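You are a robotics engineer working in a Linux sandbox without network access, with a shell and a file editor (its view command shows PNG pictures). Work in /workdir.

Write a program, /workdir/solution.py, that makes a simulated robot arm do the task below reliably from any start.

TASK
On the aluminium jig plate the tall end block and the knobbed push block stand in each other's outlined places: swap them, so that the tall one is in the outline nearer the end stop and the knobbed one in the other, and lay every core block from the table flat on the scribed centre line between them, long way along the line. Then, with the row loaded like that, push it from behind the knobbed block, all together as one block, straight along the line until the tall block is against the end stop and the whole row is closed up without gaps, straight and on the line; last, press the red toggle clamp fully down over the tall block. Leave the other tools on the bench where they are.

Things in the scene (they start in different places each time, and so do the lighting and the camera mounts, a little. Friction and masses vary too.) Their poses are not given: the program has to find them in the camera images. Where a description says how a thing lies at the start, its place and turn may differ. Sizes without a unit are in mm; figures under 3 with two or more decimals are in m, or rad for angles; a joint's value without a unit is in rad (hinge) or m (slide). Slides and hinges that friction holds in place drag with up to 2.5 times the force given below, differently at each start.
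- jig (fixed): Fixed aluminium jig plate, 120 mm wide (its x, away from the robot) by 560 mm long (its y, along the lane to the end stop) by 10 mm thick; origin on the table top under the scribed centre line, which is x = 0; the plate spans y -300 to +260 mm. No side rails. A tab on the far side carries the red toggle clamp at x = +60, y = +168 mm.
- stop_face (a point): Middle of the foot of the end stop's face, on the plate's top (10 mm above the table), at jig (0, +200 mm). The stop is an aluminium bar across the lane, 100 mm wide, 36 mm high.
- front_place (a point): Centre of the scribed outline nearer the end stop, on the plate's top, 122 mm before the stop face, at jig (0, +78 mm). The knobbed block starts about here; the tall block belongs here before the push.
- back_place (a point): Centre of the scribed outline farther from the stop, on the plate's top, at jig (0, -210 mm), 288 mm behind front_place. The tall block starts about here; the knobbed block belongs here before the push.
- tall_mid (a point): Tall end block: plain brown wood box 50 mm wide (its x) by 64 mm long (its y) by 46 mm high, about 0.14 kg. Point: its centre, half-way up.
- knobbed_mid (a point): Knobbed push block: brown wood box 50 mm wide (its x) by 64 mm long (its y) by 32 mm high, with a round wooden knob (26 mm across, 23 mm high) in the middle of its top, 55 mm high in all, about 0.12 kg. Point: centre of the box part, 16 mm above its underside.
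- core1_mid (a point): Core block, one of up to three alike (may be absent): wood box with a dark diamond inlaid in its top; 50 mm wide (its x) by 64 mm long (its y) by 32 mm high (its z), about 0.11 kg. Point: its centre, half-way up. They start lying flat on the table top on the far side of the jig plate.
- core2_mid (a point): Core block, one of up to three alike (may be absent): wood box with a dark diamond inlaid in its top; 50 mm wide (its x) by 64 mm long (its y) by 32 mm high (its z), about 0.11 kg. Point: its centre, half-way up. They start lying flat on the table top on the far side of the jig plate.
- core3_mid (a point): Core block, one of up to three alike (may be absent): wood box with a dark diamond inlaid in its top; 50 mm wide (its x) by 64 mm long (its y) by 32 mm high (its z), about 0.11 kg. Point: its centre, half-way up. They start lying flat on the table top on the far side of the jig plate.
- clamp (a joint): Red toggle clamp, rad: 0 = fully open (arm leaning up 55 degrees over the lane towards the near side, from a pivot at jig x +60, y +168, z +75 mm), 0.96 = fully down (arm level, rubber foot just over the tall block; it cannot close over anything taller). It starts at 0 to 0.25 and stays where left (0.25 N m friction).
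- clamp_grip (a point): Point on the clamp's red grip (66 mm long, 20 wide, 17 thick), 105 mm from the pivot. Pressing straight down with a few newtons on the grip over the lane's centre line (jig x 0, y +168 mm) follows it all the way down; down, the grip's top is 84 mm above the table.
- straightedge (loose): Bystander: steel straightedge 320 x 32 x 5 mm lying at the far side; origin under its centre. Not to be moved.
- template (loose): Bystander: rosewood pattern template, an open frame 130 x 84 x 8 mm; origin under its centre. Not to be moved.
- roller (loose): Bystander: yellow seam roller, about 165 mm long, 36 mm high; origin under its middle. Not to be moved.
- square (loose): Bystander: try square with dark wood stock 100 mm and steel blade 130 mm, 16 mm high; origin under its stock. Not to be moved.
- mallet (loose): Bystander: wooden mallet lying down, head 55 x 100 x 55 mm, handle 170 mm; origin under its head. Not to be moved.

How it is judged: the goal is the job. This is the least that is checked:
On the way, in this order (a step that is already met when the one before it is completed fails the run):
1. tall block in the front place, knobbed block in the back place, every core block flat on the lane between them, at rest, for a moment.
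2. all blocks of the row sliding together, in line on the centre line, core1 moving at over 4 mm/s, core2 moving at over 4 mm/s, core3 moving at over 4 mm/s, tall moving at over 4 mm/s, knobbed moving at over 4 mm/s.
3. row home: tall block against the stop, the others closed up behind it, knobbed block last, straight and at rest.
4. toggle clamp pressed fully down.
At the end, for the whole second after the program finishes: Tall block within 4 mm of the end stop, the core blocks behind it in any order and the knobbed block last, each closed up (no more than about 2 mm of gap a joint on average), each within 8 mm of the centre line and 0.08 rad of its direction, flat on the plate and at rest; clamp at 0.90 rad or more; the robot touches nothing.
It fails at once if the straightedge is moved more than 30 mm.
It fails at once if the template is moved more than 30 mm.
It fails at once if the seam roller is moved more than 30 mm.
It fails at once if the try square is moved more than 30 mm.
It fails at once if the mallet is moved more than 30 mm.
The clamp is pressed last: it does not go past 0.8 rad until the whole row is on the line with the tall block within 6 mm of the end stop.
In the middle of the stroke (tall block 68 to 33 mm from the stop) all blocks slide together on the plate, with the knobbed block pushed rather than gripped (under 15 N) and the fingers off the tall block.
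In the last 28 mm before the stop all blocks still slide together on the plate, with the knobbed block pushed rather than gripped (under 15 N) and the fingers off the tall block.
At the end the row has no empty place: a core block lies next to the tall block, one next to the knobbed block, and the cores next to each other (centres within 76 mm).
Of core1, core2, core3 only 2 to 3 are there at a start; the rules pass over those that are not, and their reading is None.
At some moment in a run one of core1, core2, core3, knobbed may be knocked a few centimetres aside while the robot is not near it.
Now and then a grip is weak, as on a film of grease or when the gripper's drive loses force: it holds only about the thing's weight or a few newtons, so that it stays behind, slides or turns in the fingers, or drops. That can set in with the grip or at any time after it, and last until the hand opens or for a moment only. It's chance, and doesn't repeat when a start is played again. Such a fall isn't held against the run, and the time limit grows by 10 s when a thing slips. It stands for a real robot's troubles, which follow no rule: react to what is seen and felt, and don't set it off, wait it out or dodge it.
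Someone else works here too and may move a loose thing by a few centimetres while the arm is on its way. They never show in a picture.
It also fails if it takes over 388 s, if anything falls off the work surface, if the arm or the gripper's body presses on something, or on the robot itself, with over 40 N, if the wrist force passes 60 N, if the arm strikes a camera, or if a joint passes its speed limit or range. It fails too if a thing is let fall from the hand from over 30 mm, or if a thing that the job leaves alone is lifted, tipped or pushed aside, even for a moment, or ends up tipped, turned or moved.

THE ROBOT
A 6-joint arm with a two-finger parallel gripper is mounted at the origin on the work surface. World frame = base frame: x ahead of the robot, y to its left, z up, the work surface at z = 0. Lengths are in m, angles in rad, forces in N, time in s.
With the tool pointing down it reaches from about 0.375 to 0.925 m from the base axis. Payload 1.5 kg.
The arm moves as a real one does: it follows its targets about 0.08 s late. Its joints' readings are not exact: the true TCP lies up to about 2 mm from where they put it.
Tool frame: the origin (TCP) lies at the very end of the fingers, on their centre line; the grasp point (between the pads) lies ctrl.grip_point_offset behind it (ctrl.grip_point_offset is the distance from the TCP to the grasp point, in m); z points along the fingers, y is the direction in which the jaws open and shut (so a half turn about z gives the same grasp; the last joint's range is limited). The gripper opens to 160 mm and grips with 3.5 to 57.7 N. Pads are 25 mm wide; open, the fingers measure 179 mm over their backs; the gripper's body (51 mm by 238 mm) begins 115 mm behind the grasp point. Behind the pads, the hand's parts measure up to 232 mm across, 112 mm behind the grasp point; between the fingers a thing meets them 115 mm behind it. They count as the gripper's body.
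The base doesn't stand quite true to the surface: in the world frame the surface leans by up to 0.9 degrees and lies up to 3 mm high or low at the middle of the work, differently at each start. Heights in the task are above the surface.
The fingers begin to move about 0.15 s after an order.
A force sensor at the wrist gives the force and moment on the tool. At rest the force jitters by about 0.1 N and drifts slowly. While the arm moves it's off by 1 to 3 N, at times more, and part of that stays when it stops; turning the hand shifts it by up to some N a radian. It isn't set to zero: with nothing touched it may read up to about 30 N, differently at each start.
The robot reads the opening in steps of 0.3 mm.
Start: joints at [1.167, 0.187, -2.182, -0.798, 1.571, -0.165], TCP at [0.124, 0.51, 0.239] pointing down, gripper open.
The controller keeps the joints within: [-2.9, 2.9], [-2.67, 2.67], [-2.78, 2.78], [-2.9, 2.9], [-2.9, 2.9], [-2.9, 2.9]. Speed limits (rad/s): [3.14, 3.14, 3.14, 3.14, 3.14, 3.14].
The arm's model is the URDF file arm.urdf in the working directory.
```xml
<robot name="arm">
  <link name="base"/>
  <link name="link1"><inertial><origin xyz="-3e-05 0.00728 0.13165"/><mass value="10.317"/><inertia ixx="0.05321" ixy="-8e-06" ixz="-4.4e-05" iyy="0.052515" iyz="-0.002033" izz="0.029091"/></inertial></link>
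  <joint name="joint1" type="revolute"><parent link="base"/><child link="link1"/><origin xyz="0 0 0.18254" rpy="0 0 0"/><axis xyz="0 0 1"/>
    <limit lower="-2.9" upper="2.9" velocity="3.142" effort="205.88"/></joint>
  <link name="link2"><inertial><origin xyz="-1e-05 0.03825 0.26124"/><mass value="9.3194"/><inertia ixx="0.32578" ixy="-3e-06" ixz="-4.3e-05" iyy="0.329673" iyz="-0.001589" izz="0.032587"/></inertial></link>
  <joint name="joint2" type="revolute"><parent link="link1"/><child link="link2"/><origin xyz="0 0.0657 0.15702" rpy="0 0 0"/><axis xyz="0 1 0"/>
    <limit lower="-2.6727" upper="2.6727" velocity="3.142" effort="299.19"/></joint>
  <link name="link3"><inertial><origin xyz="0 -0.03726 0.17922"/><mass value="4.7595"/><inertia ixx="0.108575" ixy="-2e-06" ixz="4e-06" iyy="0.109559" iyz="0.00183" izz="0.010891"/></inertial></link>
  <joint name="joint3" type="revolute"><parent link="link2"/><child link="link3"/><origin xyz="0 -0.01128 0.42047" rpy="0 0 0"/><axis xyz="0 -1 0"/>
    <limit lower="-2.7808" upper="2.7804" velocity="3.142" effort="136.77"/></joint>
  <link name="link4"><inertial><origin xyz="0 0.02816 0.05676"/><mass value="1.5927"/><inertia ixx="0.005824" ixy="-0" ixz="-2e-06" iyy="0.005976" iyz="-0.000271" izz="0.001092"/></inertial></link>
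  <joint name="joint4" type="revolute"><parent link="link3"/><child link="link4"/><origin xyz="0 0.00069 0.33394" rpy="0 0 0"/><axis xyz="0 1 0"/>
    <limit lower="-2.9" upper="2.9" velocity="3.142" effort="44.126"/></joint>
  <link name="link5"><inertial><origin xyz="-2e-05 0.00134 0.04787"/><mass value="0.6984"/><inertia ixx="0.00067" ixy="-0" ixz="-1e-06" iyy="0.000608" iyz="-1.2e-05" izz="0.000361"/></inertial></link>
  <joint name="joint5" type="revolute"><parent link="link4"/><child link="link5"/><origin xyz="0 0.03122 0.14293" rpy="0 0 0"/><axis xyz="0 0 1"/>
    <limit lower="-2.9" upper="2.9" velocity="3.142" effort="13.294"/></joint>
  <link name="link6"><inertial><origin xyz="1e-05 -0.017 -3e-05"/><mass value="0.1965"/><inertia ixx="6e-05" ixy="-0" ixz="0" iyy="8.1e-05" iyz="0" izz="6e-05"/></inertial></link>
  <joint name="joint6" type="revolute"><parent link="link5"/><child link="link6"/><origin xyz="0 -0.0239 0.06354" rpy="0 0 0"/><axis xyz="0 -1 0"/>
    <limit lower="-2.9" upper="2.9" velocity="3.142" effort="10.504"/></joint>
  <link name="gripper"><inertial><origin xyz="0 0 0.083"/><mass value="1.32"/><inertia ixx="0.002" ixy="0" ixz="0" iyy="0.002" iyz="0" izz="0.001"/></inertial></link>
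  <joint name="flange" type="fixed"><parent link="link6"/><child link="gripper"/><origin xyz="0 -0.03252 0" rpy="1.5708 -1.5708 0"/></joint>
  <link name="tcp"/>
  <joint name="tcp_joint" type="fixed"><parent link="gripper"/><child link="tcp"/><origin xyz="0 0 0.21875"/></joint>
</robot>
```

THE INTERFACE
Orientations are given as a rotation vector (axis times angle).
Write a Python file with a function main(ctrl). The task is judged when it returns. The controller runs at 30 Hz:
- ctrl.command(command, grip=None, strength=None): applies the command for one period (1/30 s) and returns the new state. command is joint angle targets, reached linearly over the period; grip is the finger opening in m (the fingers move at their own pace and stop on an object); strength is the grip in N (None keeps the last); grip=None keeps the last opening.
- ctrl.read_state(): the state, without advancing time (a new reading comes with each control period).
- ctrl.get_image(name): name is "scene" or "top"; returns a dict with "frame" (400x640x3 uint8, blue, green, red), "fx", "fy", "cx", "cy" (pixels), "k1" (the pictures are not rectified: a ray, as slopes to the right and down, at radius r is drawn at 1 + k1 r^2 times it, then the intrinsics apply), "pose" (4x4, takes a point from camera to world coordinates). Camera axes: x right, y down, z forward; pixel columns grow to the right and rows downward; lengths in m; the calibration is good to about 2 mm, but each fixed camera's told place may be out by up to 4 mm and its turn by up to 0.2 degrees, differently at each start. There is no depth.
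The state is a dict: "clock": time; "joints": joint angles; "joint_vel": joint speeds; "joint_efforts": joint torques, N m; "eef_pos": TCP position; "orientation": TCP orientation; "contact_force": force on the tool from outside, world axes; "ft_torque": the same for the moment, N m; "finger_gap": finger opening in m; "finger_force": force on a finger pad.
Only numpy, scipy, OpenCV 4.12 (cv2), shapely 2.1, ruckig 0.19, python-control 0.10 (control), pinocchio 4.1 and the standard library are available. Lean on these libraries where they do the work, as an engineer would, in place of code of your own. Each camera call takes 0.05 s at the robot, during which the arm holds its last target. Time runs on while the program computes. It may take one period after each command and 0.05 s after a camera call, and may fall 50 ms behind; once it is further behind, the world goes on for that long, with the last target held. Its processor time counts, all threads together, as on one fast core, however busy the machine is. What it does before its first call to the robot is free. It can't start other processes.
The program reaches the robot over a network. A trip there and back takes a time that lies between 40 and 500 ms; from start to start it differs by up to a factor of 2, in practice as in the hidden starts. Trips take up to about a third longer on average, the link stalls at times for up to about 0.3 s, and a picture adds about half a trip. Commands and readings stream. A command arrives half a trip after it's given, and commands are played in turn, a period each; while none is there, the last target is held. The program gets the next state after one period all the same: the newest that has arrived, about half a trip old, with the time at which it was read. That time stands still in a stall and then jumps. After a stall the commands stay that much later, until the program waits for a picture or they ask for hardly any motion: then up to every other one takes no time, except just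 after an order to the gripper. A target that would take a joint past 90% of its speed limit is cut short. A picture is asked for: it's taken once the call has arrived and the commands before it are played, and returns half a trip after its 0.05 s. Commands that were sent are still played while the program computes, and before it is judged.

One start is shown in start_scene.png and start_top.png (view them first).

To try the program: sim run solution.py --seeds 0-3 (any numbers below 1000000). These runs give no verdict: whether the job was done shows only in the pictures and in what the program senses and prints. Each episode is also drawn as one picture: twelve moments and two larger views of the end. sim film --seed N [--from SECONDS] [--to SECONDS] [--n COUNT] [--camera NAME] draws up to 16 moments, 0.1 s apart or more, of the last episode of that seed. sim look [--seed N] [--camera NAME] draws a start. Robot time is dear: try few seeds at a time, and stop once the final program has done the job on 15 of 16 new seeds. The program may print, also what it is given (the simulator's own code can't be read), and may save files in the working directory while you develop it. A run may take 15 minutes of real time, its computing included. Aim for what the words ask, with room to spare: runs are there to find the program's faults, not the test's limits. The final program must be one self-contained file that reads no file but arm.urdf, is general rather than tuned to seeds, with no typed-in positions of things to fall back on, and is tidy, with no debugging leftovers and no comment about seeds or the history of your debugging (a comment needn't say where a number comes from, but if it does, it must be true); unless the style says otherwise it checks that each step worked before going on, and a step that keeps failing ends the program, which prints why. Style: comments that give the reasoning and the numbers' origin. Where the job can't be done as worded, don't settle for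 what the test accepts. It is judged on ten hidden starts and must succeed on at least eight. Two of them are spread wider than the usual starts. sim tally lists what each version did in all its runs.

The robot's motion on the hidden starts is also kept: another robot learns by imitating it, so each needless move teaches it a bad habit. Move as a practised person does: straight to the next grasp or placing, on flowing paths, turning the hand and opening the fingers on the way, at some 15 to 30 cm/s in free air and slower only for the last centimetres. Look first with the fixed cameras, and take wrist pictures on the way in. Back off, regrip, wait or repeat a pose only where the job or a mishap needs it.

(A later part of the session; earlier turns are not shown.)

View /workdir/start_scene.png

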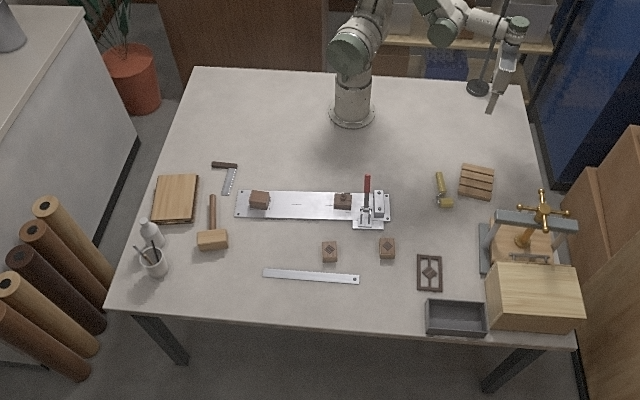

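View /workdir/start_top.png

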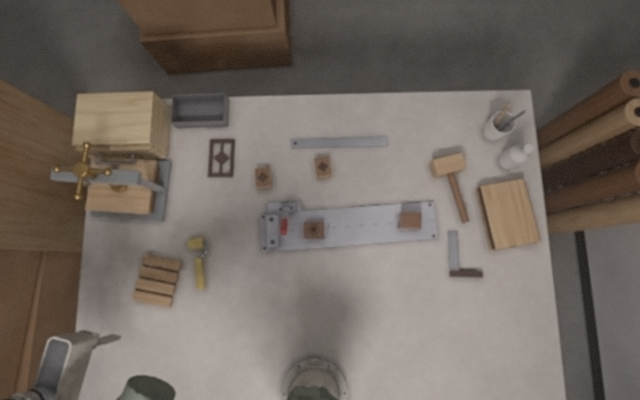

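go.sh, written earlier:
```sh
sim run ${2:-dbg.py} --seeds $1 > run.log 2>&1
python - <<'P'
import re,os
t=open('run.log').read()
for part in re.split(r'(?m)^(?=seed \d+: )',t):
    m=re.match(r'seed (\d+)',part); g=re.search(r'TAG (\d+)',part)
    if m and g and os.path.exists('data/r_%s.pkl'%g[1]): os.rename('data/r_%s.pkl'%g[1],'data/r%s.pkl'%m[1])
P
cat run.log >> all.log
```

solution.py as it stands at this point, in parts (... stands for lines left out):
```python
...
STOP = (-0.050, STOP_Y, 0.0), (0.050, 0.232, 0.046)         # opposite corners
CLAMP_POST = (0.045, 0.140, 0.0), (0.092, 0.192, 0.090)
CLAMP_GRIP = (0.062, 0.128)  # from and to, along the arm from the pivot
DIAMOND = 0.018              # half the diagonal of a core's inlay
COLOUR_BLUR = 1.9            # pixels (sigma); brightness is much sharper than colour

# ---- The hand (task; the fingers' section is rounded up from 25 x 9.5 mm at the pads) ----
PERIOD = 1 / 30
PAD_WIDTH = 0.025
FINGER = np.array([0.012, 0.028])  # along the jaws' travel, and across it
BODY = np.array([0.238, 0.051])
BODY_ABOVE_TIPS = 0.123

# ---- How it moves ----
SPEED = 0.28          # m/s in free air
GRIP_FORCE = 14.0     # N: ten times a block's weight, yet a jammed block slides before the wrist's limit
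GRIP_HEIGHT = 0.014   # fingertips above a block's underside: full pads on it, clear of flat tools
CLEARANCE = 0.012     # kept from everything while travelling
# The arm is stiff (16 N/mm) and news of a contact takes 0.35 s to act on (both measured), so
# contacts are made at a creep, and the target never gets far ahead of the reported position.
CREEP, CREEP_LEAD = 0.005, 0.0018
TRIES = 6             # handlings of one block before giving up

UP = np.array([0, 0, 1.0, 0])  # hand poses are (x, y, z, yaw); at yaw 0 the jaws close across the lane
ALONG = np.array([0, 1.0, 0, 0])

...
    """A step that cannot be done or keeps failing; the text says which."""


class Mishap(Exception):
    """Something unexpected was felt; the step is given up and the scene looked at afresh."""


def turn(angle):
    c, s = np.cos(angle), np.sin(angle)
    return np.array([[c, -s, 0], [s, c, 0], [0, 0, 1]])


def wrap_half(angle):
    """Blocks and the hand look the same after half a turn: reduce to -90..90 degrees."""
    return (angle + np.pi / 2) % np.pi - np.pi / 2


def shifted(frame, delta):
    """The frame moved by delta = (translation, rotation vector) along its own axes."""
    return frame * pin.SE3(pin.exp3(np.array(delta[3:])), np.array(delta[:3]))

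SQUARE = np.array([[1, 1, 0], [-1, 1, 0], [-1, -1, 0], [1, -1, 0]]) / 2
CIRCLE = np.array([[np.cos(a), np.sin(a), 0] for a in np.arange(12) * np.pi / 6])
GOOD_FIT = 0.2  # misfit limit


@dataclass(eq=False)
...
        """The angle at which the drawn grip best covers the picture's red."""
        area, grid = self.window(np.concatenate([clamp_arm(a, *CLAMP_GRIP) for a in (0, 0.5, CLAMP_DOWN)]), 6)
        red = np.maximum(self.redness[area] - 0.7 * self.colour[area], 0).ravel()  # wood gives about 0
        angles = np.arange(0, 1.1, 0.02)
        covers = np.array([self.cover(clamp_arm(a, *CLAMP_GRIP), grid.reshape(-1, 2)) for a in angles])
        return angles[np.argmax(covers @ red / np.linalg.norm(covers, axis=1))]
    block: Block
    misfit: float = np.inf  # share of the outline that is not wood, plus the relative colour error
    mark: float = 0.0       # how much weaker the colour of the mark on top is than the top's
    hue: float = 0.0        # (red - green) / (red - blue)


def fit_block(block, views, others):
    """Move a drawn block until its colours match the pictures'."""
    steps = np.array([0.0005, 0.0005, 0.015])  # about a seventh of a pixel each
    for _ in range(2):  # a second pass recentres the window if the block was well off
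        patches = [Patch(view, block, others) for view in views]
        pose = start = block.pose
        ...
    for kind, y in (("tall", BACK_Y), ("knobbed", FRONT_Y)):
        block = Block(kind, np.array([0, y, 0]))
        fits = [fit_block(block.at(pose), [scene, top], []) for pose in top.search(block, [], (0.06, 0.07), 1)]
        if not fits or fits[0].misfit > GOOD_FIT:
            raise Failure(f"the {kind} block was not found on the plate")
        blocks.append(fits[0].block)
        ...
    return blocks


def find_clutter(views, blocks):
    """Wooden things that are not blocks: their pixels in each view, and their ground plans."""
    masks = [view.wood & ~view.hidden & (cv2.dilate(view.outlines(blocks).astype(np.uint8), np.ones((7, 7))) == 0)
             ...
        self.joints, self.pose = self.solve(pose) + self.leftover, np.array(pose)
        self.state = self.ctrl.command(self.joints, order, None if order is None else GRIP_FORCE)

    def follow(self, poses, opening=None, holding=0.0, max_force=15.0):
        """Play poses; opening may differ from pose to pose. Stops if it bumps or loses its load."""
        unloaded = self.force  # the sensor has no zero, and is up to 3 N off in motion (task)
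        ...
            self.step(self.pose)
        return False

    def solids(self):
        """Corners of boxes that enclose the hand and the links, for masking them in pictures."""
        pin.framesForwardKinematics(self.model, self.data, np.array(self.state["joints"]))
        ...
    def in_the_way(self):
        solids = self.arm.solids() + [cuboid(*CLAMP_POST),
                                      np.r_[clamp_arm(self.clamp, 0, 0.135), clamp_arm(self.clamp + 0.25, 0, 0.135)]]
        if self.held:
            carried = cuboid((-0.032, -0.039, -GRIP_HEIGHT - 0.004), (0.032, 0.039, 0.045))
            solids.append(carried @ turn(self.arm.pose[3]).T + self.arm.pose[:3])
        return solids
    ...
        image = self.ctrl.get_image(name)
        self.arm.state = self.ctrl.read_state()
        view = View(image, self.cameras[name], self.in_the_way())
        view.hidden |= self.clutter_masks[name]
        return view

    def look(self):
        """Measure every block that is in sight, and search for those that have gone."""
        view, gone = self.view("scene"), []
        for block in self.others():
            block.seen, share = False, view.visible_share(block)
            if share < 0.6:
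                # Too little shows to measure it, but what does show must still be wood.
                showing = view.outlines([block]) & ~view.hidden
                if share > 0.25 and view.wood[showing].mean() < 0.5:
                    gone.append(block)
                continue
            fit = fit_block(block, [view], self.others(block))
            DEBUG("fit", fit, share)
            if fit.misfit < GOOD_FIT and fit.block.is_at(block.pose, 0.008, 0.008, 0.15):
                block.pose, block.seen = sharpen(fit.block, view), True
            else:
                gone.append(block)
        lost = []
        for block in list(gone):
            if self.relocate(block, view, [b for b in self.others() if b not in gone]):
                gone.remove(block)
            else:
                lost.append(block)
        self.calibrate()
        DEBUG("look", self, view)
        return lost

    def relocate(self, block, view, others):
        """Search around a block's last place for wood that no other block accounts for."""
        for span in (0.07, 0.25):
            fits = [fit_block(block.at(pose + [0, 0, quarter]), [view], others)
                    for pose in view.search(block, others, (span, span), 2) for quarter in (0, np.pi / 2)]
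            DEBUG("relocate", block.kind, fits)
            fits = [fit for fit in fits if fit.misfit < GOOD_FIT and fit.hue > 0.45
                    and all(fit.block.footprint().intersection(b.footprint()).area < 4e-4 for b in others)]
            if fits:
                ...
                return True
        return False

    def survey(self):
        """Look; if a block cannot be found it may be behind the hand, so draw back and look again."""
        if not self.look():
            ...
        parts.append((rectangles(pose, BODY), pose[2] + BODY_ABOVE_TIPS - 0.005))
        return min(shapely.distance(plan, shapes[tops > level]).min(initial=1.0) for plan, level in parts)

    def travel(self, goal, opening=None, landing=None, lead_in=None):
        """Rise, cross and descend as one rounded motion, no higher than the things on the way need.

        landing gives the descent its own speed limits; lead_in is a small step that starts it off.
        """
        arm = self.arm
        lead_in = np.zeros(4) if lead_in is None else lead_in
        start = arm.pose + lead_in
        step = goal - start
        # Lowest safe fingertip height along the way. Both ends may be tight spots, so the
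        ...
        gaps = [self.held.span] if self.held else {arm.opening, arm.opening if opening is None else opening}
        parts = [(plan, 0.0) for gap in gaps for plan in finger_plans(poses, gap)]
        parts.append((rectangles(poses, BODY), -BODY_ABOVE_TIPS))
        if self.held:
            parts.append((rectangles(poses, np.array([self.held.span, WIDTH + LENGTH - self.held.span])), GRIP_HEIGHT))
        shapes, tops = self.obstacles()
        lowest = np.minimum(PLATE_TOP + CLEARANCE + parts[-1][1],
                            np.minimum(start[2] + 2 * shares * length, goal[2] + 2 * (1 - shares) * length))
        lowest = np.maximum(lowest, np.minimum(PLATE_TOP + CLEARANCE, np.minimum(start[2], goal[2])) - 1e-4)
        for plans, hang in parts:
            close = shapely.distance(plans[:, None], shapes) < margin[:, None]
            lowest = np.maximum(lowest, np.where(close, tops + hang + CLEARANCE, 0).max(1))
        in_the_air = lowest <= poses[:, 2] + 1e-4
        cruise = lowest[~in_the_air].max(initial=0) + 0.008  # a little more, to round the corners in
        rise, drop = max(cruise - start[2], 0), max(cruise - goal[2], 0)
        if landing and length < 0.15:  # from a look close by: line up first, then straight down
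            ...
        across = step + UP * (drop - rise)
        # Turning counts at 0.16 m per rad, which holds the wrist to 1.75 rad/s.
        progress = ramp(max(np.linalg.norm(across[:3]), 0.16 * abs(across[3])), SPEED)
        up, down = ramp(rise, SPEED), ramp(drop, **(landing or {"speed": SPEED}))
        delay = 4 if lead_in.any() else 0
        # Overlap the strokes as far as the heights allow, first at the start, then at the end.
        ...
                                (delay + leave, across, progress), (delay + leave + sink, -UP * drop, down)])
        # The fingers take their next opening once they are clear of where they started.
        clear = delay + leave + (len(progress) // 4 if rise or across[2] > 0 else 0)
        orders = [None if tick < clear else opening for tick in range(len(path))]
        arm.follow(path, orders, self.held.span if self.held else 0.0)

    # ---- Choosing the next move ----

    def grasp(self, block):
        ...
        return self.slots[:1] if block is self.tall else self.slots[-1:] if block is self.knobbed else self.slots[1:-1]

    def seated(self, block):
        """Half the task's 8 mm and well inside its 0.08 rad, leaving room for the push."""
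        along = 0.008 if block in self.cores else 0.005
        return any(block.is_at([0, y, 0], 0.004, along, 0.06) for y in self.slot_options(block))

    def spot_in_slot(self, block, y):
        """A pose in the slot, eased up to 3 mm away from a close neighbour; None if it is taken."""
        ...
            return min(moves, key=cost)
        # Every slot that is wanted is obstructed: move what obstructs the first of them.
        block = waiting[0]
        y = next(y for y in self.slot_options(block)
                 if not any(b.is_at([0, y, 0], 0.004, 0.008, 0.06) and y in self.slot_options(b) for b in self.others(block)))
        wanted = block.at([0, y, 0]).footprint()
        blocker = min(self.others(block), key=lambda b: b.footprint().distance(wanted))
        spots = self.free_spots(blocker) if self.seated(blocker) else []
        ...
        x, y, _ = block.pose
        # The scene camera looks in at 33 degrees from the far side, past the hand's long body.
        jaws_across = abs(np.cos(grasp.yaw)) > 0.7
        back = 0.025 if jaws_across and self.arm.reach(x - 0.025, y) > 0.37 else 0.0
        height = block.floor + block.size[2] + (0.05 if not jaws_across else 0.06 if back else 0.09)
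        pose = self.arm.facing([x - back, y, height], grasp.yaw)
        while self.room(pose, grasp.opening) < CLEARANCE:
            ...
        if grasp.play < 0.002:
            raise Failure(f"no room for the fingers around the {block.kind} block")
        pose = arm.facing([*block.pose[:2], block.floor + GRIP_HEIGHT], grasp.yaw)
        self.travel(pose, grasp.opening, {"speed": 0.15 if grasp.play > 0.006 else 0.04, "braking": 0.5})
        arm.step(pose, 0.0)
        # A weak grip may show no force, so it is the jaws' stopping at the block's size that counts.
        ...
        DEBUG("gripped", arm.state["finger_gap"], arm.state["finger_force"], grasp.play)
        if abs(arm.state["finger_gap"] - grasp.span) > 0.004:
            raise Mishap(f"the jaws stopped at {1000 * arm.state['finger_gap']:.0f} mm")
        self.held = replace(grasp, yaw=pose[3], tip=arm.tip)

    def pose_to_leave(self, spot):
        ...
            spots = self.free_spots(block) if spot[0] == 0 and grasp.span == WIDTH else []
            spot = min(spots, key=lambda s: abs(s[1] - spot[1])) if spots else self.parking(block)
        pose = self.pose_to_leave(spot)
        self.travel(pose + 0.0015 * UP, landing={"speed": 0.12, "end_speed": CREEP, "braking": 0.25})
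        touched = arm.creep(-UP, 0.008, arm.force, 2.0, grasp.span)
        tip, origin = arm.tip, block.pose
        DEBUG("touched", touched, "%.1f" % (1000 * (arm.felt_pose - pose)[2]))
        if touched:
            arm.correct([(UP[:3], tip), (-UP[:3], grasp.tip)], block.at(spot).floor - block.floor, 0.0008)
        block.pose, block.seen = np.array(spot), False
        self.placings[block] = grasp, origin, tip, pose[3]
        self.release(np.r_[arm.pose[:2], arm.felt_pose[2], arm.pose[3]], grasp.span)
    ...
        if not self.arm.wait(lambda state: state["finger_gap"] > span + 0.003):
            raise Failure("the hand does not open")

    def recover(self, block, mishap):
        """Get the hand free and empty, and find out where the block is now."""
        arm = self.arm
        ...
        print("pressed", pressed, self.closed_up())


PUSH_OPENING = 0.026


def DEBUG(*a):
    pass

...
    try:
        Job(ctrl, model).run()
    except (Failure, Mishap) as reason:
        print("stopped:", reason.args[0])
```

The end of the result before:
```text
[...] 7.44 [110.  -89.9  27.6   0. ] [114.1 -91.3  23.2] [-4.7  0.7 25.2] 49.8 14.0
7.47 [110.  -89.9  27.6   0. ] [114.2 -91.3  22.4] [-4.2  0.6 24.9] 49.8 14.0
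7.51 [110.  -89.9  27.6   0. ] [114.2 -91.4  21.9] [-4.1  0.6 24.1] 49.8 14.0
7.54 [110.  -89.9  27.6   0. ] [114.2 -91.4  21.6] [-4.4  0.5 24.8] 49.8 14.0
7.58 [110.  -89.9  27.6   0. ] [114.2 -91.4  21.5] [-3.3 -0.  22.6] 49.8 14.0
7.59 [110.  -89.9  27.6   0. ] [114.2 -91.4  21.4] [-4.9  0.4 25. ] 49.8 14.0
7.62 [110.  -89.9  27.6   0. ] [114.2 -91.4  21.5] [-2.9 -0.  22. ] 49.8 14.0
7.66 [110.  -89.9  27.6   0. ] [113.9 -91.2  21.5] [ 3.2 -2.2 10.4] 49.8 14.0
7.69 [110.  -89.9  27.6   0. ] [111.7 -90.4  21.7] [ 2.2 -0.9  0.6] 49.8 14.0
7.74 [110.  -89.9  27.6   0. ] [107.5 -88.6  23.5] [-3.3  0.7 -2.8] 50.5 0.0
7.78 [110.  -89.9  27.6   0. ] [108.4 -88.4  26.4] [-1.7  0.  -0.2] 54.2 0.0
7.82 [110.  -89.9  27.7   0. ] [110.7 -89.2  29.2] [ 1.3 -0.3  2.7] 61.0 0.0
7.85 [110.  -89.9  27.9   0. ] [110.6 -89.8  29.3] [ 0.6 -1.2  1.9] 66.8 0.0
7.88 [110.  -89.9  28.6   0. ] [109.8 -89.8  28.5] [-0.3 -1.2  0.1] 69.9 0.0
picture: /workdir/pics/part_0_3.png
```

```bash
cd /workdir; python - <<'E'
s=open('solution.py').read()
def between(a,b,new):
    global s
    i=s.index(a); j=s.index(b,i); s=s[:i]+new+s[j:]
def rep(a,b):
    global s
    assert s.count(a)==1,(a,s.count(a)); s=s.replace(a,b)

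between('# ---- How it moves','UP = np','''# ---- How it moves ----
SPEED, LIFT_SPEED = 0.28, 0.20  # m/s in free air, across and up or down
GRIP_FORCE = 12.0     # N: nine times a block's weight, yet a block that lands early slides at about 20 N
GRIP_HEIGHT = 0.014   # fingertips above a block's underside: pads well on it, clear of the flat tools
SLIDE = 0.018         # so a core can slide this far down the fingers before it drops
CLEARANCE = 0.012     # kept from everything while travelling
CREEP = 0.005         # m/s, for making contact: news of one takes 0.35 s to act on (measured)
PUSH_OPENING = 0.026  # the two fingers bear near the edges of the block's 50 mm end
TRIES = 6             # handlings of one block before giving up

''')
rep('''class Mishap(Exception):
    """Something unexpected was felt; the step is given up and the scene looked at afresh."""
''','''class Mishap(Exception):
    """Something unexpected was felt at a hand pose; the step is given up and the scene looked at afresh."""

    def __init__(self, text, pose):
        super().__init__(text)
        self.pose = pose


class Bump(Mishap):
    """The wrist felt a force."""


class Loss(Mishap):
    """The jaws are not at the size of the block they should hold."""
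''')
between('    def follow(self, poses','    def solids(self)','''    def follow(self, poses, openings=None, holding=0.0, max_force=15.0):
        """Play poses, with one opening or one for each. Stops on a bump or if a load of size holding is lost."""
        openings, poses = np.broadcast_to(openings, len(poses)), np.vstack([self.pose, poses])
        origin, gap, unloaded = self.tip, self.state["finger_gap"], self.force
        index, rate, slipped, lost_at = 0.0, 1.0, False, None
        while index < len(openings) and rate > 0:
            index = min(index + rate, len(openings))
            tick = int(np.ceil(index)) - 1
            stride = poses[tick + 1] - poses[tick]
            self.step(poses[tick] + (index - tick) * stride, openings[tick])
            # The sensor has no zero, and the move may begin by backing out of a contact:
            # take the reference only once the hand is under way.
            if np.linalg.norm(self.tip - origin) < 0.001:
                unloaded = self.force
            if np.linalg.norm(self.force - unloaded) > (6.0 if slipped and stride[2] < 0 else max_force):
                self.step(self.felt_pose)  # the target has run on: take it back at once
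                raise Bump("bumped into something", self.pose)
            if holding:
                slipped |= abs(self.state["finger_gap"] - gap) > 0.0008 or self.state["finger_force"] < 0.7 * GRIP_FORCE
                if lost_at is None and self.state["finger_gap"] < holding - 0.006:
                    lost_at = self.felt_pose
            # Brake after a loss. After a slip the block may hang low, so come down at 3 cm/s at most.
            wanted = 0.0 if lost_at is not None else min(1, 0.03 * PERIOD / max(-stride[2], 1e-9)) if slipped else 1.0
            rate = np.clip(wanted, rate - 0.125, rate + 0.125)
        DEBUG("slipped") if slipped else None
        if lost_at is not None:
            raise Loss("it slipped out of the fingers", lost_at)

    def creep(self, direction, limit, unloaded, threshold, lead=np.inf, speed=CREEP):
        """Creep on until the force against the motion is threshold above unloaded; False if it never is.

        The arm is stiff (16 N/mm, measured). Against something hard, lead bounds how far the target
        runs ahead of the reported position, and with that the force, however slow the link is.
        """
        start = self.pose.copy()
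        for _ in range(int(3 * limit / speed / PERIOD)):
            if (unloaded - self.force) @ direction[:3] > threshold:
                return True
            if (self.pose - start) @ direction > limit:
                break
            room = lead - (self.pose - self.felt_pose) @ direction
            self.step(self.pose + direction * np.clip(room, 0, speed * PERIOD))
        return False

    def wait(self, condition, timeout=1.5):
        for _ in range(int(timeout / PERIOD)):
            if condition(self.state):
                return True
            self.step(self.pose)
        return False

    def settled_gap(self, below):
        """The opening once the jaws have closed past below and stopped."""
        readings = []

        def stopped(state):
            readings.append((state["clock"], state["finger_gap"]))
            earlier = [gap for clock, gap in readings if clock < state["clock"] - 0.06]
            return earlier and earlier[-1] < below and earlier[-1] - state["finger_gap"] < 0.0005

        self.wait(stopped)
        return self.state["finger_gap"]

''')
between('    def look(self):','    def survey(self)','''    def look(self):
        """Measure every block that is in sight and search for those that have gone; returns any not found."""
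        view, gone = self.view("scene"), []
        for block in self.others():
            block.seen, share = False, view.visible_share(block)
            # At the stop the clamp hides the tall block's middle, but both its ends show.
            if share < (0.35 if block is self.tall and block.pose[1] > STOP_Y - LENGTH else 0.6):
                # Too little shows to measure it, but what does show must still be wood.
                if share > 0.25 and view.wood[view.outlines([block]) & ~view.hidden].mean() < 0.5:
                    gone.append(block)
                continue
            fit = fit_block(block, [view], self.others(block))
            DEBUG("fit", fit, share)
            if fit.good and fit.block.is_at(block.pose, 0.008, 0.008, 0.15):
                block.pose, block.seen = sharpen(fit.block, view), True
            else:
                gone.append(block)
        for span in (0.08, 0.25):  # a knock goes a few centimetres (task); a dropped block may skid further
            while gone:
                others = [block for block in self.others() if block not in gone]
                found = [(fit, block) for block in gone for fit in find_again(block, view, others, span)]
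                if not found:
                    break
                fit, block = min(found, key=lambda pair: pair[0].misfit)
                print(f"{block.kind} block: found {1000 * np.linalg.norm(fit.block.pose[:2] - block.pose[:2]):.0f} mm "
                      "from where it was expected")
                block.pose, block.seen = sharpen(fit.block, view), view.visible_share(fit.block) >= 0.6
                self.placings.pop(block, None)
                gone.remove(block)
        self.calibrate()
        DEBUG("look", self, view)
        return gone

''')
rep('''    hue: float = 0.0        # (red - green) / (red - blue)
''','''    hue: float = 0.0        # (red - green) / (red - blue)

    @property
    def good(self):
        """Real blocks fit to 0.03-0.13, with a hue near 0.6 and a core's inlay 0.3 or more weaker (measured)."""
        return self.misfit < 0.2 and self.hue > 0.45 and (self.block.kind != "core" or self.mark > 0.15)
''')
rep("GOOD_FIT = 0.2  # misfit limit\n","")
rep("fits[0].misfit > GOOD_FIT","not fits[0].good")
rep('def find_clutter(','''def find_again(block, view, others, span):
    """Good fits of a block, within span of its last place, to wood that the others do not account for."""
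    fits = [fit_block(block.at(pose + [0, 0, quarter]), [view], others)
            for pose in view.search(block, others, (span, span), 2) for quarter in (0, np.pi / 2)]
    DEBUG("relocate", block.kind, fits)
    return [fit for fit in fits
            if fit.good and all(fit.block.footprint().intersection(b.footprint()).area < 0.02 ** 2 for b in others)]


def find_clutter(''')
rep("def travel(self, goal, opening=None, landing=None, lead_in=None):","def travel(self, goal, opening=None, landing=None, lead_in=np.zeros(4), closing=False):")
rep("        lead_in = np.zeros(4) if lead_in is None else lead_in\n","")
rep("landing gives the descent its own speed limits; lead_in is a small step that starts it off.","landing gives the descent its own speed limits, lead_in is a small step out of a contact\n        that starts the move off, and with closing the jaws shut as the hand arrives.")
between("        if self.held:\n            parts.append((rectangles(poses, np","        for plans, hang in parts","""        hang = GRIP_HEIGHT + SLIDE + 0.002 - CLEARANCE if self.held else 0.0  # a load stays clear even if it slides
        if self.held:
            parts.append((rectangles(poses, np.array([self.held.span, WIDTH + LENGTH - self.held.span])), hang))
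        shapes, tops = self.obstacles()
        lowest = np.minimum(PLATE_TOP + CLEARANCE + hang,
                            np.minimum(start[2] + 3 * shares * length, goal[2] + 3 * (1 - shares) * length))
""")
rep("for plans, hang in parts","for plans, below_tips in parts"); rep("tops + hang + CLEARANCE","tops + below_tips + CLEARANCE")
rep("cruise = lowest[~in_the_air].max(initial=0) + 0.008","cruise = lowest[~in_the_air].max(initial=0) + 0.005")
rep('''up, down = ramp(rise, SPEED), ramp(drop, **(landing or {"speed": SPEED}))''','''up, down = ramp(rise, LIFT_SPEED), ramp(drop, **(landing or {"speed": LIFT_SPEED}))''')
rep('''        orders = [None if tick < clear else opening for tick in range(len(path))]
''','''        orders = [None if tick < clear else opening for tick in range(len(path))]
        if closing:  # the fingers start 0.15 s after the order (task), when the hand is all but there
            orders[-5:] = [0.0] * len(orders[-5:])
''')
rep('''        """Half the task's 8 mm and well inside its 0.08 rad, leaving room for the push."""
        along = 0.008 if block in self.cores else 0.005
        return any(block.is_at([0, y, 0], 0.004, along, 0.06) for y in self.slot_options(block))
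''','''        """The slot the block is in, if any. Sideways it gets about half the task's 8 mm, the push the rest."""
        along = 0.007 if block in self.cores else 0.005
        return [y for y in self.slot_options(block) if block.is_at([0, y, 0], 0.0045, along, 0.08)]
''')
between("        y = next(y for y in self.slot_options(block)","        wanted = block","        y = next(y for y in self.slot_options(block) if not any(y in self.seated(b) for b in self.blocks))\n")
rep("back = 0.025 if jaws_across and self.arm.reach(x - 0.025, y) > 0.37 else 0.0","back = 0.035 if jaws_across and self.arm.reach(x - 0.035, y) > 0.375 else 0.0")
rep("(0.05 if not jaws_across else 0.06 if back else 0.09)","(0.05 if not jaws_across else 0.06 if back else 0.11)")
between("        self.travel(pose, grasp.opening, {\"speed\": 0.15 if","        self.held = replace(grasp",'''        self.travel(pose, grasp.opening, {"speed": 0.15 if grasp.play > 0.006 else 0.04, "braking": 0.5}, closing=True)
        # A weak grip may show no force, so it is the jaws' stopping at the block's size that counts.
        gap = arm.settled_gap(grasp.opening - 0.002)
        DEBUG("gripped", arm.state["finger_gap"], arm.state["finger_force"], grasp.play)
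        if abs(gap - grasp.span) > 0.004:
            raise Loss(f"the jaws stopped at {1000 * gap:.0f} mm", pose)
''')
between("        self.travel(pose + 0.0015 * UP","        block.pose, block.seen = np.array(spot)",'''        try:
            self.travel(pose + 0.0005 * UP, landing={"speed": 0.12, "end_speed": CREEP, "braking": 0.25})
            # No lead limit here: the block sliding in the fingers limits the force.
            touched = arm.creep(-UP, 0.007, arm.force, 2.0)
        except Bump as bump:  # over the spot and only a little high: a block that had slid is down
            touched = np.linalg.norm((bump.pose - pose)[:2]) < 0.012 and (bump.pose - pose)[2] < SLIDE + 0.004
            if not touched:
                raise
        if arm.state["finger_gap"] < grasp.span - 0.006:
            raise Loss("it slipped out of the fingers", arm.felt_pose)
        tip, origin = arm.tip, block.pose
        DEBUG("touched", touched, "%.1f" % (1000 * (arm.felt_pose - pose)[2]))
        if touched:
            arm.correct([(UP[:3], tip), (-UP[:3], grasp.tip)], block.at(spot).floor - block.floor, 0.0008)
''')
between("    def recover(self","PUSH_OPENING = 0.026\n\n\ndef DEBUG",'''    def rise(self):
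        """Go straight up, above anything that may now lie under the hand."""
        pose = self.arm.pose
        self.arm.follow(line(pose, pose + UP * max(0.095 - pose[2], 0.01), LIFT_SPEED), max_force=30.0)

    def recover(self, block, mishap):
        """Get the hand empty and up, and note where the block probably is."""
        arm = self.arm
        print(f"{block.kind} block: {mishap}")
        if isinstance(mishap, Bump):
            self.rise()
            if self.held:  # something is in the way; it is safest to put the block aside first
                self.look()
                self.place(self.parking(block))
            return
        where, gap = mishap.pose, arm.settled_gap(np.inf)
        if gap > 0.01 and self.held:  # caught again, by its knob or on edge: lower it before letting go
            arm.creep(-UP, max(arm.pose[2] - PLATE_TOP - 0.005, 0.001), arm.force, 2.5, speed=0.02)
            where = arm.felt_pose
        if self.held:
            block.pose = np.array([*where[:2], block.pose[2] + where[3] - self.held.yaw])
        block.seen, self.held = False, None
        if gap > 0.01:
            self.release(where, gap)
        self.rise()

    def load(self):
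        """Move blocks until all are in their slots; ends with the fingers above the start of the push."""
        block, aimed_at = None, None  # the block in hand or next, and its pose when the hand went to it
        while True:
            move = self.next_move(block)
            if move is None:
                self.travel(self.behind_row() + 0.07 * UP, PUSH_OPENING)
                self.survey()
                if self.next_move() is None:
                    return
                aimed_at = None
                continue
            ready = move[0] is block and aimed_at is not None and (
                block.is_at(aimed_at, 0.05, 0.05, 0.7) if block.seen else np.array_equal(block.pose, aimed_at))
            block, spot = move
            self.handlings[block] += 1
            if self.handlings[block] > 2 * TRIES:  # each try is an approach and a move
                raise Failure(f"the {block.kind} block could not be put in its place")
            try:
                if ready:
                    aimed_at = None
                    self.pick(block)
                    self.place(spot)
                    block = None
                else:
                    aimed_at = block.pose
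                    self.approach(block)
                    self.survey()
            except Mishap as mishap:
                self.recover(block, mishap)
                aimed_at = None

    # ---- Pushing and clamping ----

    def behind_row(self):
        """Where the push starts: 7 mm behind the knobbed block, less if a tool lies close."""
        for gap in (0.007, 0.005, 0.003):
            pose = self.arm.facing([0, self.knobbed.pose[1] - LENGTH / 2 - PUSH_EDGE - gap, PLATE_TOP + 0.010], 0)
            if self.room(pose, PUSH_OPENING, self.knobbed) > 0.005:
                break
        return pose

    def push(self):
        """Push the row with the edges of both fingers; True if it came up against the stop at its length."""
        arm = self.arm
        self.travel(self.behind_row(), PUSH_OPENING, {"speed": 0.15, "braking": 0.5})
        home = arm.pose.copy()
        home[1] = STOP_Y - len(self.blocks) * LENGTH - PUSH_EDGE
        unloaded = arm.force
        try:
            # 7 cm/s, easing off over the last 3 cm so that no block runs on by itself.
            arm.follow(line(arm.pose, home - 0.002 * ALONG, 0.07, end_speed=CREEP, braking=0.08))
            DEBUG("sliding", arm.force - unloaded)
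            stopped = arm.creep(ALONG, 0.010, arm.force, 4.0, lead=0.002)
        except Bump:
            stopped = True
        miss = arm.felt_pose[1] - home[1]
        DEBUG("stopped", stopped, miss, arm.force - unloaded)
        row = [self.tall, *sorted(self.cores, key=lambda block: -block.pose[1]), self.knobbed]
        there = stopped and abs(miss) < 0.006
        for block, y in zip(row, self.home_slots()):
            block.pose = np.array([0, y if there else max(min(y + miss, y), block.pose[1]), 0])
        return there

    def home_slots(self):
        return STOP_Y - LENGTH * (0.5 + np.arange(len(self.blocks)))

    def closed_up(self):
        """How many blocks, counted from the stop, are home within the task's limits."""
        for count, y in enumerate(self.home_slots()):
            kind = [self.tall] if count == 0 else self.cores if count <= len(self.cores) else [self.knobbed]
            if not any(block.is_at([0, y, 0], 0.0075, 0.005, 0.08) for block in kind):
                return count
        return len(self.blocks)

    def reopen(self):
        """After a spoilt push: new slots, 8 mm apart, for the blocks behind the part that is in order."""
        count = self.closed_up()
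        print(f"only {count} of {len(self.blocks)} blocks are home; loading the rest again")
        if count:
            kept = self.home_slots()[:count]
        elif self.tall.pose[1] < FRONT_Y + 0.04:  # the hand's body still fits beside the clamp
            self.slots = np.linspace(FRONT_Y, BACK_Y, len(self.blocks))
            return
        elif self.tall.is_at([0, self.tall.pose[1], 0], 0.0045, 1, 0.08):
            kept = self.tall.pose[1:2]
        else:
            raise Failure("the tall block is off the line under the clamp, where the hand cannot reach it")
        self.slots = np.r_[kept, kept[-1] - (LENGTH + 0.008) * np.arange(1, len(self.blocks) - len(kept) + 1)]
        self.kept = len(kept)

    def over_clamp(self):
        return self.arm.facing([0, CLAMP_PIVOT[1], clamp_arm(self.clamp, *CLAMP_GRIP)[:, 2].max() + 0.015], 0)

    def press_clamp(self):
        """Press the grip down until the clamp comes up hard, then draw back out of its picture."""
        arm = self.arm
        # The stroke starts over the centre line and leans 25 mm outwards with the swinging grip:
        # straight down, the fingertips would end up on the grip's inner end and slip off it.
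        down = np.r_[-0.025, CLAMP_PIVOT[1], CLAMP_DOWN_TOP, arm.pose[3]]
        unloaded = arm.force
        try:
            arm.follow(line(arm.pose, down + 0.004 * UP, 0.10, end_speed=CREEP, braking=0.12), max_force=25.0)
            DEBUG("pressing", arm.force - unloaded)
            # Friction takes up to 7.5 N here (2.5 x 0.25 N m at 85 mm); more is the end of its travel.
            stopped = arm.creep(-UP, 0.012, unloaded, 10.5, lead=0.0013)
        except Bump:
            stopped = True
        DEBUG("pressed", stopped, arm.felt_pose[2], arm.force - unloaded)
        felt_down = stopped and abs(arm.felt_pose[2] - CLAMP_DOWN_TOP) < 0.007
        self.clamp = CLAMP_DOWN if felt_down else self.clamp
        self.travel(down + [-0.045, 0, 0.08 if felt_down else 0.14, 0], lead_in=0.02 * UP)
        return felt_down

    def run(self):
        for _ in range(4):
            if self.closed_up() < len(self.blocks):
                self.load()
                at_stop = self.push()
                self.travel(self.over_clamp() if not self.clamp else self.arm.pose + 0.12 * UP, 0.0, lead_in=-0.005 * ALONG)
                self.survey()
                DEBUG("pushed", at_stop, self.closed_up())
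            else:
                self.travel(self.over_clamp())
            if self.closed_up() == len(self.blocks) and not self.clamp:
                self.press_clamp()
                self.survey()
                DEBUG("clamp", self.last_view.clamp_angle())
            if self.closed_up() < len(self.blocks):
                self.reopen()
            elif self.clamp:
                return print("done: the row is home and clamped")
        raise Failure("the row could not be pushed home and clamped")


''')
rep("PUSH_OPENING = 0.026\n\n\ndef DEBUG","def DEBUG")
rep("        self.kept = len(kept)\n","")
rep("        view.hidden |= self.clutter_masks[name]\n","        view.hidden |= self.clutter_masks[name]\n        self.last_view = view\n")
rep("PAD_WIDTH = 0.025\n","")
rep("DIAMOND = 0.018 ","PUSH_EDGE = 0.015            # from the fingers' middle to where their tapered edges meet a block\nDIAMOND = 0.018 ")
rep("angles = np.arange(0, 1.1, 0.02)","angles = np.arange(0.4, 1.2, 0.02)")
rep("print(\"stopped:\", reason.args[0])","print(\"stopped:\", reason)")
open('solution.py','w').write(s)
E
bash go.sh 0-2; cut -c1-260 run.log
```

```text
seed 0: ran (68.87 s, 0.77 s of it while the program computed)
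  peaks (forces smoothed over 0.04 s; joint_speed as a share of its limit): {'wrist_N': 25.74, 'joint_speed': 0.67}; upsets: ['core1 knocked at 55.6 s']
  printed:
    1.0 start 0 t[   1.  -201.8 -152.4] k[ 7.1 85.2 55.8] c[ 162.1  170.8 1428.3] c[  184.    -60.2 -1370.7] 
    4.3 look 1 t[   1.8 -201.6 -158. ] k[ 7.6 85.4 76.1] c[ 162.1  171.2 1435. ] c[  183.5   -59.8 -1358.3]  0.07/1.0 0.06/0.9 0.03/1.0 0.06/1.0
    5.8 gripped 0.0498 11.9931 0.018
    6.7 slipped
    knobbed block: it slipped out of the fingers
       relocate knobbed [('k[-82.   -5.1  -5.2]?', np.float64(0.07), np.float64(-0.14), np.float64(0.67)), ('k[ -78.5   -7.9 1320.2]?', np.float64(0.24), np.float64(-0.04), np.float64(0.67))]
    knobbed block: found 19 mm from where it was expected
    9.9 look 2 t[   2.  -201.4 -172.4] k[-82.7  -6.5 -17.6] c[ 162.2  171.2 1439.8] c[  184.3   -60.3 -1360. ]  0.07/0.9 0.07/1.0 0.03/1.0 0.04/1.0
    11.5 gripped 0.0501 11.9511 0.018
    13.9 touched True 0.3
    16.1 look 3 t[ 2.1 77.   8.5] k[-81.7  -5.9 -30.8] c[ 162.1  171.1 1437.2] c[  184.1   -60.2 -1364.1]  Kz 0.3 +- 1.3 0.05/1.0 0.12/0.9 0.03/1.0 0.04/1.0 Kx -1.6 +- 2.8 Ky 0.4 +- 1.2
    17.6 gripped 0.0542 11.3849 0.018
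    knobbed block: the jaws stopped at 54 mm
    20.0 look 4 t[ 2.1 77.  10.8] k[-85.6  -3.3 -74.4] c[ 162.2  171.2 1438.4] c[  184.2   -60.1 -1367.2]  0.04/1.0 0.18/0.9 0.03/1.0 0.04/1.0
    21.4 gripped 0.0542 11.3667 0.018
    knobbed block: the jaws stopped at 54 mm
    23.8 look 5 t[ 2.  77.  10.3] k[-88.7  -2.7 -46.1] c[ 162.2  170.9 1430.6] c[  184.    -60.1 -1369. ]  0.04/1.0 0.15/0.9 0.03/1.0 0.04/1.0
    25.5 gripped 0.0525 11.5986 0.018
    27.4 touched True 8.2
    30.1 look 6 t[ 2.4 77.3 14.8] k[   0. -210.    0.]? c[ 162.1  171.1 1442.4] c[  183.8   -60.1 -1348.2]  Kz 8.2 +- 1.1 0.03/1.0 0.03/1.0 0.09/1.0
    31.6 gripped 0.0501 11.9338 0.018
    33.9 touched True 1.0
    36.6 look 7 t[ 2.4 77.3 14.8]? k[   1.8 -211.3   27.9] c[ 162.1  171.  1424.9] c[  0.5 -17.3  -4.8]  Kz 1.0 +- 1.3 0.10/1.0 0.03/1.0 0.03/0.8 Kx -2.2 +- 1.5 Ky 2.4 +- 1.2 Kx 1.9 +- 1.2 Ky -1.6 +- 2.5
    38.0 gripped 0.0498 11.9985 0.018
    40.7 touched True 0.4
    43.0 look 8 t[ 2.  77.2  6.1] k[   1.8 -210.4   94.5] c[  -0.2 -115.3   26.8] c[  0.7 -17.3   8.7]  Kz 0.4 +- 1.2 0.04/1.0 0.10/1.0 0.06/1.0 0.05/1.0 Kx -0.8 +- 1.1 Ky -0.8 +- 1.9
    44.3 look 9 t[ 2.1 77.3  7.1] k[   2.1 -210.3   87.7] c[  -0.3 -115.6   17.9] c[  0.8 -18.   -1.8]  0.04/1.0 0.09/0.9 0.06/1.0 0.05/1.0
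    45.8 gripped 0.0518 11.4992 0.018
    46.4 touched True 8.5
    48.4 look 10 t[ 2.  77.1  5.9] k[  -1.2 -210.    -2.3] c[  -0.3 -115.5   25.9] c[  0.7 -17.3   5.7]  Kz 8.5 +- 0.8 0.04/1.0 0.11/1.0 0.06/1.0 0.05/1.0 Kx -3.0 +- 1.1 Ky 0.3 +- 1.2
    52.4 sliding [ 0.5 -1.1 -0.3]
    54.0 stopped True 0.0005 [ 0.4 -5.5 -1.1]
       relocate knobbed [('k[ -9.2 -23.2 -53.4]?', np.float64(0.19), np.float64(0.29), np.float64(0.61)), ('k[  -3.1  -24.7 1395.5]?', np.float64(0.27), np.float64(0.18), np.float64(0.61)), ('k[-70.1  38.5  25.1]?', np.float64(0.16), np.float64(0.01), np.float
       relocate core [('c[ -6.9 -23.5 -33. ]?', np.float64(0.17), np.float64(0.29), np.float64(0.61)), ('c[  -1.4  -25.  1406.5]?', np.float64(0.29), np.float64(0.27), np.float64(0.61)), ('c[-66.9  39.6  25.9]?', np.float64(0.21), np.float64(0.38), np.float64(
    knobbed block: found 94 mm from where it was expected
       relocate core [('c[ -6.2 -24.5  53.9]?', np.float64(0.09), np.float64(0.4), np.float64(0.61)), ('c[  -0.7  -26.7 1443.7]?', np.float64(0.28), np.float64(0.32), np.float64(0.61))]
    core block: found 65 mm from where it was expected
    56.4 look 11 t[  1.3 167.8  -4. ] k[-70.7  36.7  21.9] c[ -7.9 -25.5  54.5] c[  0.8 101.9 -19.9]  0.09/0.4 0.28/1.0 inf/1.0 0.08/1.0
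    56.4 pushed True 2
    only 2 of 4 blocks are home; loading the rest again
    58.1 look 12 t[  1.8 167.5   6. ] k[-74.5  36.8  12.2] c[ -8.9 -25.2  35.3] c[  0.6 101.4 -52.1]  0.08/0.4 0.05/1.0 0.07/0.9 0.05/1.0
    59.5 gripped 0.0501 11.9253 0.0178
    61.5 touched True -0.0
    63.6 look 13 t[  1.2 167.6  -9. ] k[-77.5  36.8 -41.2] c[ 0.6 27.1  9.6] c[  0.5 101.5 -87.5]  Kz -0.0 +- 0.8 0.07/0.4 0.07/1.0 0.07/1.0 0.05/1.0 Kx 0.1 +- 1.1 Ky -1.8 +- 1.2
    65.0 gripped 0.0556 11.2228 0.007
    knobbed block: the jaws stopped at 56 mm
    stopped: the knobbed block could not be put in its place
    TAG 3735241
seed 1: ran (50.12 s, 0.57 s of it while the program computed)
  peaks (forces smoothed over 0.04 s; joint_speed as a share of its limit): {'wrist_N': 22.08, 'joint_speed': 0.58}; upsets: ['core2 knocked at 42.4 s']
  printed:
    1.2 start 0 t[   2.4 -224.2    4.5] k[ -2.7  71.7 -30.6] c[ 157.6 -113.6  878.6] c[ 140.4 -204.7 1174.4] 
    4.0 look 1 t[   1.7 -224.3   15.2] k[ -2.1  71.2 -46.2] c[ 156.8 -113.7  849.6] c[ 141.1 -203.8 1155. ]  0.04/1.0 0.12/0.9 0.06/1.0 0.04/1.0
    5.4 gripped 0.0501 11.9789 0.018
    7.3 touched True 1.4
    9.5 look 2 t[   2.4 -224.1    7. ] k[-108.6  -69.1   16.6] c[ 157.7 -113.8  872.5] c[ 140.5 -204.4 1176.2]  Kz 1.4 +- 1.2 0.04/0.9 0.06/1.0 0.04/1.0 0.06/1.0 Kx -0.7 +- 2.8 Ky -1.8 +- 1.2
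    11.1 gripped 0.0501 11.9879 0.018
    13.2 touched True 0.7
    15.5 look 3 t[ 1.8 77.2 -4.8] k[-109.   -69.6   -1.5] c[ 157.7 -113.7  878.2] c[ 140.6 -204.4 1174.8]  Kz 0.7 +- 1.3 0.10/1.0 0.04/0.9 0.04/1.0 0.09/1.0 Kx -2.9 +- 1.4 Ky 0.9 +- 1.2
    17.1 gripped 0.0501 11.9851 0.018
    19.4 touched True -1.2
    22.1 look 4 t[ 1.8 77.3 -1.8] k[   0. -210.    0.]? c[ 157.7 -113.8  875.3] c[ 140.4 -204.4 1168.5]  Kz -1.2 +- 1.0 0.11/1.0 0.04/1.0 0.05/0.9
    23.4 gripped 0.0501 11.9823 0.009
    25.1 look 5 t[ 1.8 77.3 -5.7] k[   0.3 -209.9   28.7] c[ 157.8 -113.7  877.2]  0.10/1.0 0.07/1.0 0.04/1.0 Kx 0.3 +- 1.3 Ky -0.5 +- 1.2
    26.6 touched True 0.6
    28.8 look 6 t[ 1.8 77.3 -2.8] k[   0.3 -209.9   28.7]? c[ 157.5 -113.8  895.1] c[   0. -114.    0.]?  Kz 0.6 +- 1.0 0.08/1.0 0.04/0.9
    30.3 gripped 0.0501 11.9242 0.018
    31.9 look 7 t[ 1.5 77.6 -5.5] k[   0.3 -209.8   23.9] c[   1.  -111.9   22.1]  0.06/0.9 0.06/1.0 0.05/1.0 Kx 0.2 +- 1.2 Ky 1.9 +- 2.1
    33.3 touched True 0.5
    35.7 look 8 t[  1.8  77.2 -11.7] k[  -0.  -209.8   31. ] c[ -0.3 -17.4  -0.6] c[   1.  -112.1   20.3]  Kz 0.5 +- 1.0 0.11/1.0 0.07/0.9 0.04/1.0 0.04/1.0 Kx -0.8 +- 1.1 Ky 0.6 +- 1.4
    39.8 sliding [-0.2 -1.6  2.4]
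    40.7 stopped True -0.0015 [ 0.1 -6.   1. ]
    43.0 look 9 t[  2.2 164.8  -0.1] k[ -0.6 -27.3  21.9] c[ -1.3 103.6  15.9] c[ 0.6 37.5  4.8]  0.09/0.4 0.10/1.0 0.05/1.0 0.07/1.0
    43.0 pushed True 4
    44.7 pressing [-4.7  0.3  4.4]
    46.6 pressed True 0.0843 [-4.9 -3.5 11.3]
    47.9 look 10 t[ -0.8 165.   33.6] k[ -0.6 -28.2  11.5] c[ -0.9 103.3  30.8] c[ 0.8 37.1  1.7]  0.14/0.4 0.08/1.0 0.06/1.0 0.09/1.0
    47.9 clamp 1.02
    done: the row is home and clamped
    TAG 3738100
seed 2: ran (51.53 s, 0.75 s of it while the program computed)
  peaks (forces smoothed over 0.04 s; joint_speed as a share of its limit): {'wrist_N': 28.32, 'joint_speed': 0.67}; upsets: ['core2 was moved 19 mm at 21.9 s']
  printed:
    0.9 start 0 t[  -3.3 -207.5 -109.6] k[   4.3   80.3 -130. ] c[ 210.8  -48.6 -945.9] c[ 206.3  147.1 1447.5] 
    3.8 look 1 t[  -3.6 -208.3  -99.2] k[   3.3   80.6 -122.6] c[ 210.5  -48.6 -946.7] c[ 206.7  147.2 1435.7]  0.07/1.0 0.07/0.9 0.04/1.0 0.03/1.0
    5.2 gripped 0.0498 11.9932 0.018
    7.3 touched True -0.1
    9.5 look 2 t[  -3.4 -206.1 -124. ] k[114.9 -87.5  41.3] c[ 210.5  -48.7 -949.5] c[ 206.7  147.4 1435.6]  Kz -0.1 +- 1.2 0.07/1.0 0.06/1.0 0.04/1.0 0.03/1.0 Kx -4.6 +- 2.8 Ky -2.6 +- 1.3
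    10.9 gripped 0.0501 11.9658 0.018
    13.3 touched True -0.6
    15.4 look 3 t[ 0.8 77.4 14.7] k[114.6 -86.3  18. ] c[ 210.5  -48.7 -952.1] c[ 206.7  147.3 1437.7]  Kz -0.6 +- 1.2 0.06/1.0 0.06/0.9 0.04/1.0 0.03/1.0 Kx -0.4 +- 1.4 Ky 0.3 +- 1.2
    16.8 gripped 0.0501 11.9498 0.0146
    18.7 touched True 0.3
    21.3 look 4 t[ 1.4 76.1 45.4] k[  -0.2 -212.     4.2] c[ 210.3  -48.7 -959.9] c[ 206.6  147.5 1442. ]  Kz 0.3 +- 1.0 0.06/0.7 0.09/1.0 0.04/0.9 0.03/1.0 Kx 0.7 +- 1.3 Ky 1.8 +- 1.2
    22.7 gripped 0.0498 11.9884 0.018
    24.8 touched True 0.2
       relocate core [('c[ 225.2  141.6 1451.4]?', np.float64(0.09), np.float64(0.5), np.float64(0.58)), ('c[ 215.8  144.6 -187.5]?', np.float64(0.32), np.float64(-0.09), np.float64(0.59))]
    core block: found 20 mm from where it was expected
    27.2 look 5 t[ 1.4 76.1 45.4]? k[  -0.2 -212.3   10. ] c[  0.8 -16.  -19.6] c[ 222.8  140.1 1446.1]  Kz 0.2 +- 1.1 0.07/1.0 0.03/0.7 0.09/1.0 Kx 0.7 +- 1.2 Ky -2.0 +- 1.7
    28.5 gripped 0.0498 11.9954 0.018
    29.3 slipped
    core block: it slipped out of the fingers
       relocate core [('c[ 223.4  137.8 1473.1]?', np.float64(0.06), np.float64(0.6), np.float64(0.58)), ('c[ 211.6  141.  -175.7]?', np.float64(0.36), np.float64(-0.42), np.float64(0.6))]
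    core block: found 5 mm from where it was expected
    31.2 look 6 t[ 1.4 76.1 45.4]? k[   0.3 -213.    -9.5] c[  0.8 -16.  -19.6]? c[ 222.5  136.8 1461.1]  0.07/1.0 0.06/1.0
    32.4 gripped 0.0501 11.9423 0.018
    34.5 look 7 t[ 0.7 77.4  9.6] k[  -1.1 -213.     5.2] c[  0.5 -15.1  51.7]  0.06/1.0 0.05/0.9 0.04/1.0
    35.5 touched True 0.5
    37.5 look 8 t[ 0.6 77.4  9.6] k[  -0.  -211.1   34.4] c[  0.5 -15.3  30.9] c[  -1.  -116.2   23. ]  Kz 0.5 +- 1.1 0.06/1.0 0.10/1.0 0.04/1.0 0.05/1.0 Kx -0.7 +- 1.1 Ky -2.1 +- 2.3
    41.5 sliding [ 0.5 -1.1  1.5]
    42.7 stopped True -0.0001 [ 0.7 -5.5  0.1]
    44.9 look 9 t[ -0.2 164.7  -4.1] k[ -1.1 -26.3  -7.5] c[  0.2 102.3 -45. ] c[-1.6 36.6 20.2]  0.09/0.4 0.07/1.0 0.09/1.0 0.06/1.0
    44.9 pushed True 4
    46.6 pressing [-1.4  0.   1.9]
    48.5 pressed True 0.0828 [-5.9 -1.5 12.7]
    49.6 look 10 t[ -2.6 168.6 -46.6] k[ -1.6 -25.9 -16.5] c[  0.8 101.6 -38.8] c[-1.1 36.8 23.2]  0.15/0.4 0.08/1.0 0.07/1.0 0.06/1.0
    49.6 clamp 0.98
    done: the row is home and clamped
    TAG 3645228
seed 0 drawn, picture: /workdir/pics/film_31_0.png
seed 1 drawn, picture: /workdir/pics/film_31_1.png
seed 2 drawn, picture: /workdir/pics/film_31_2.png
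3 run
```

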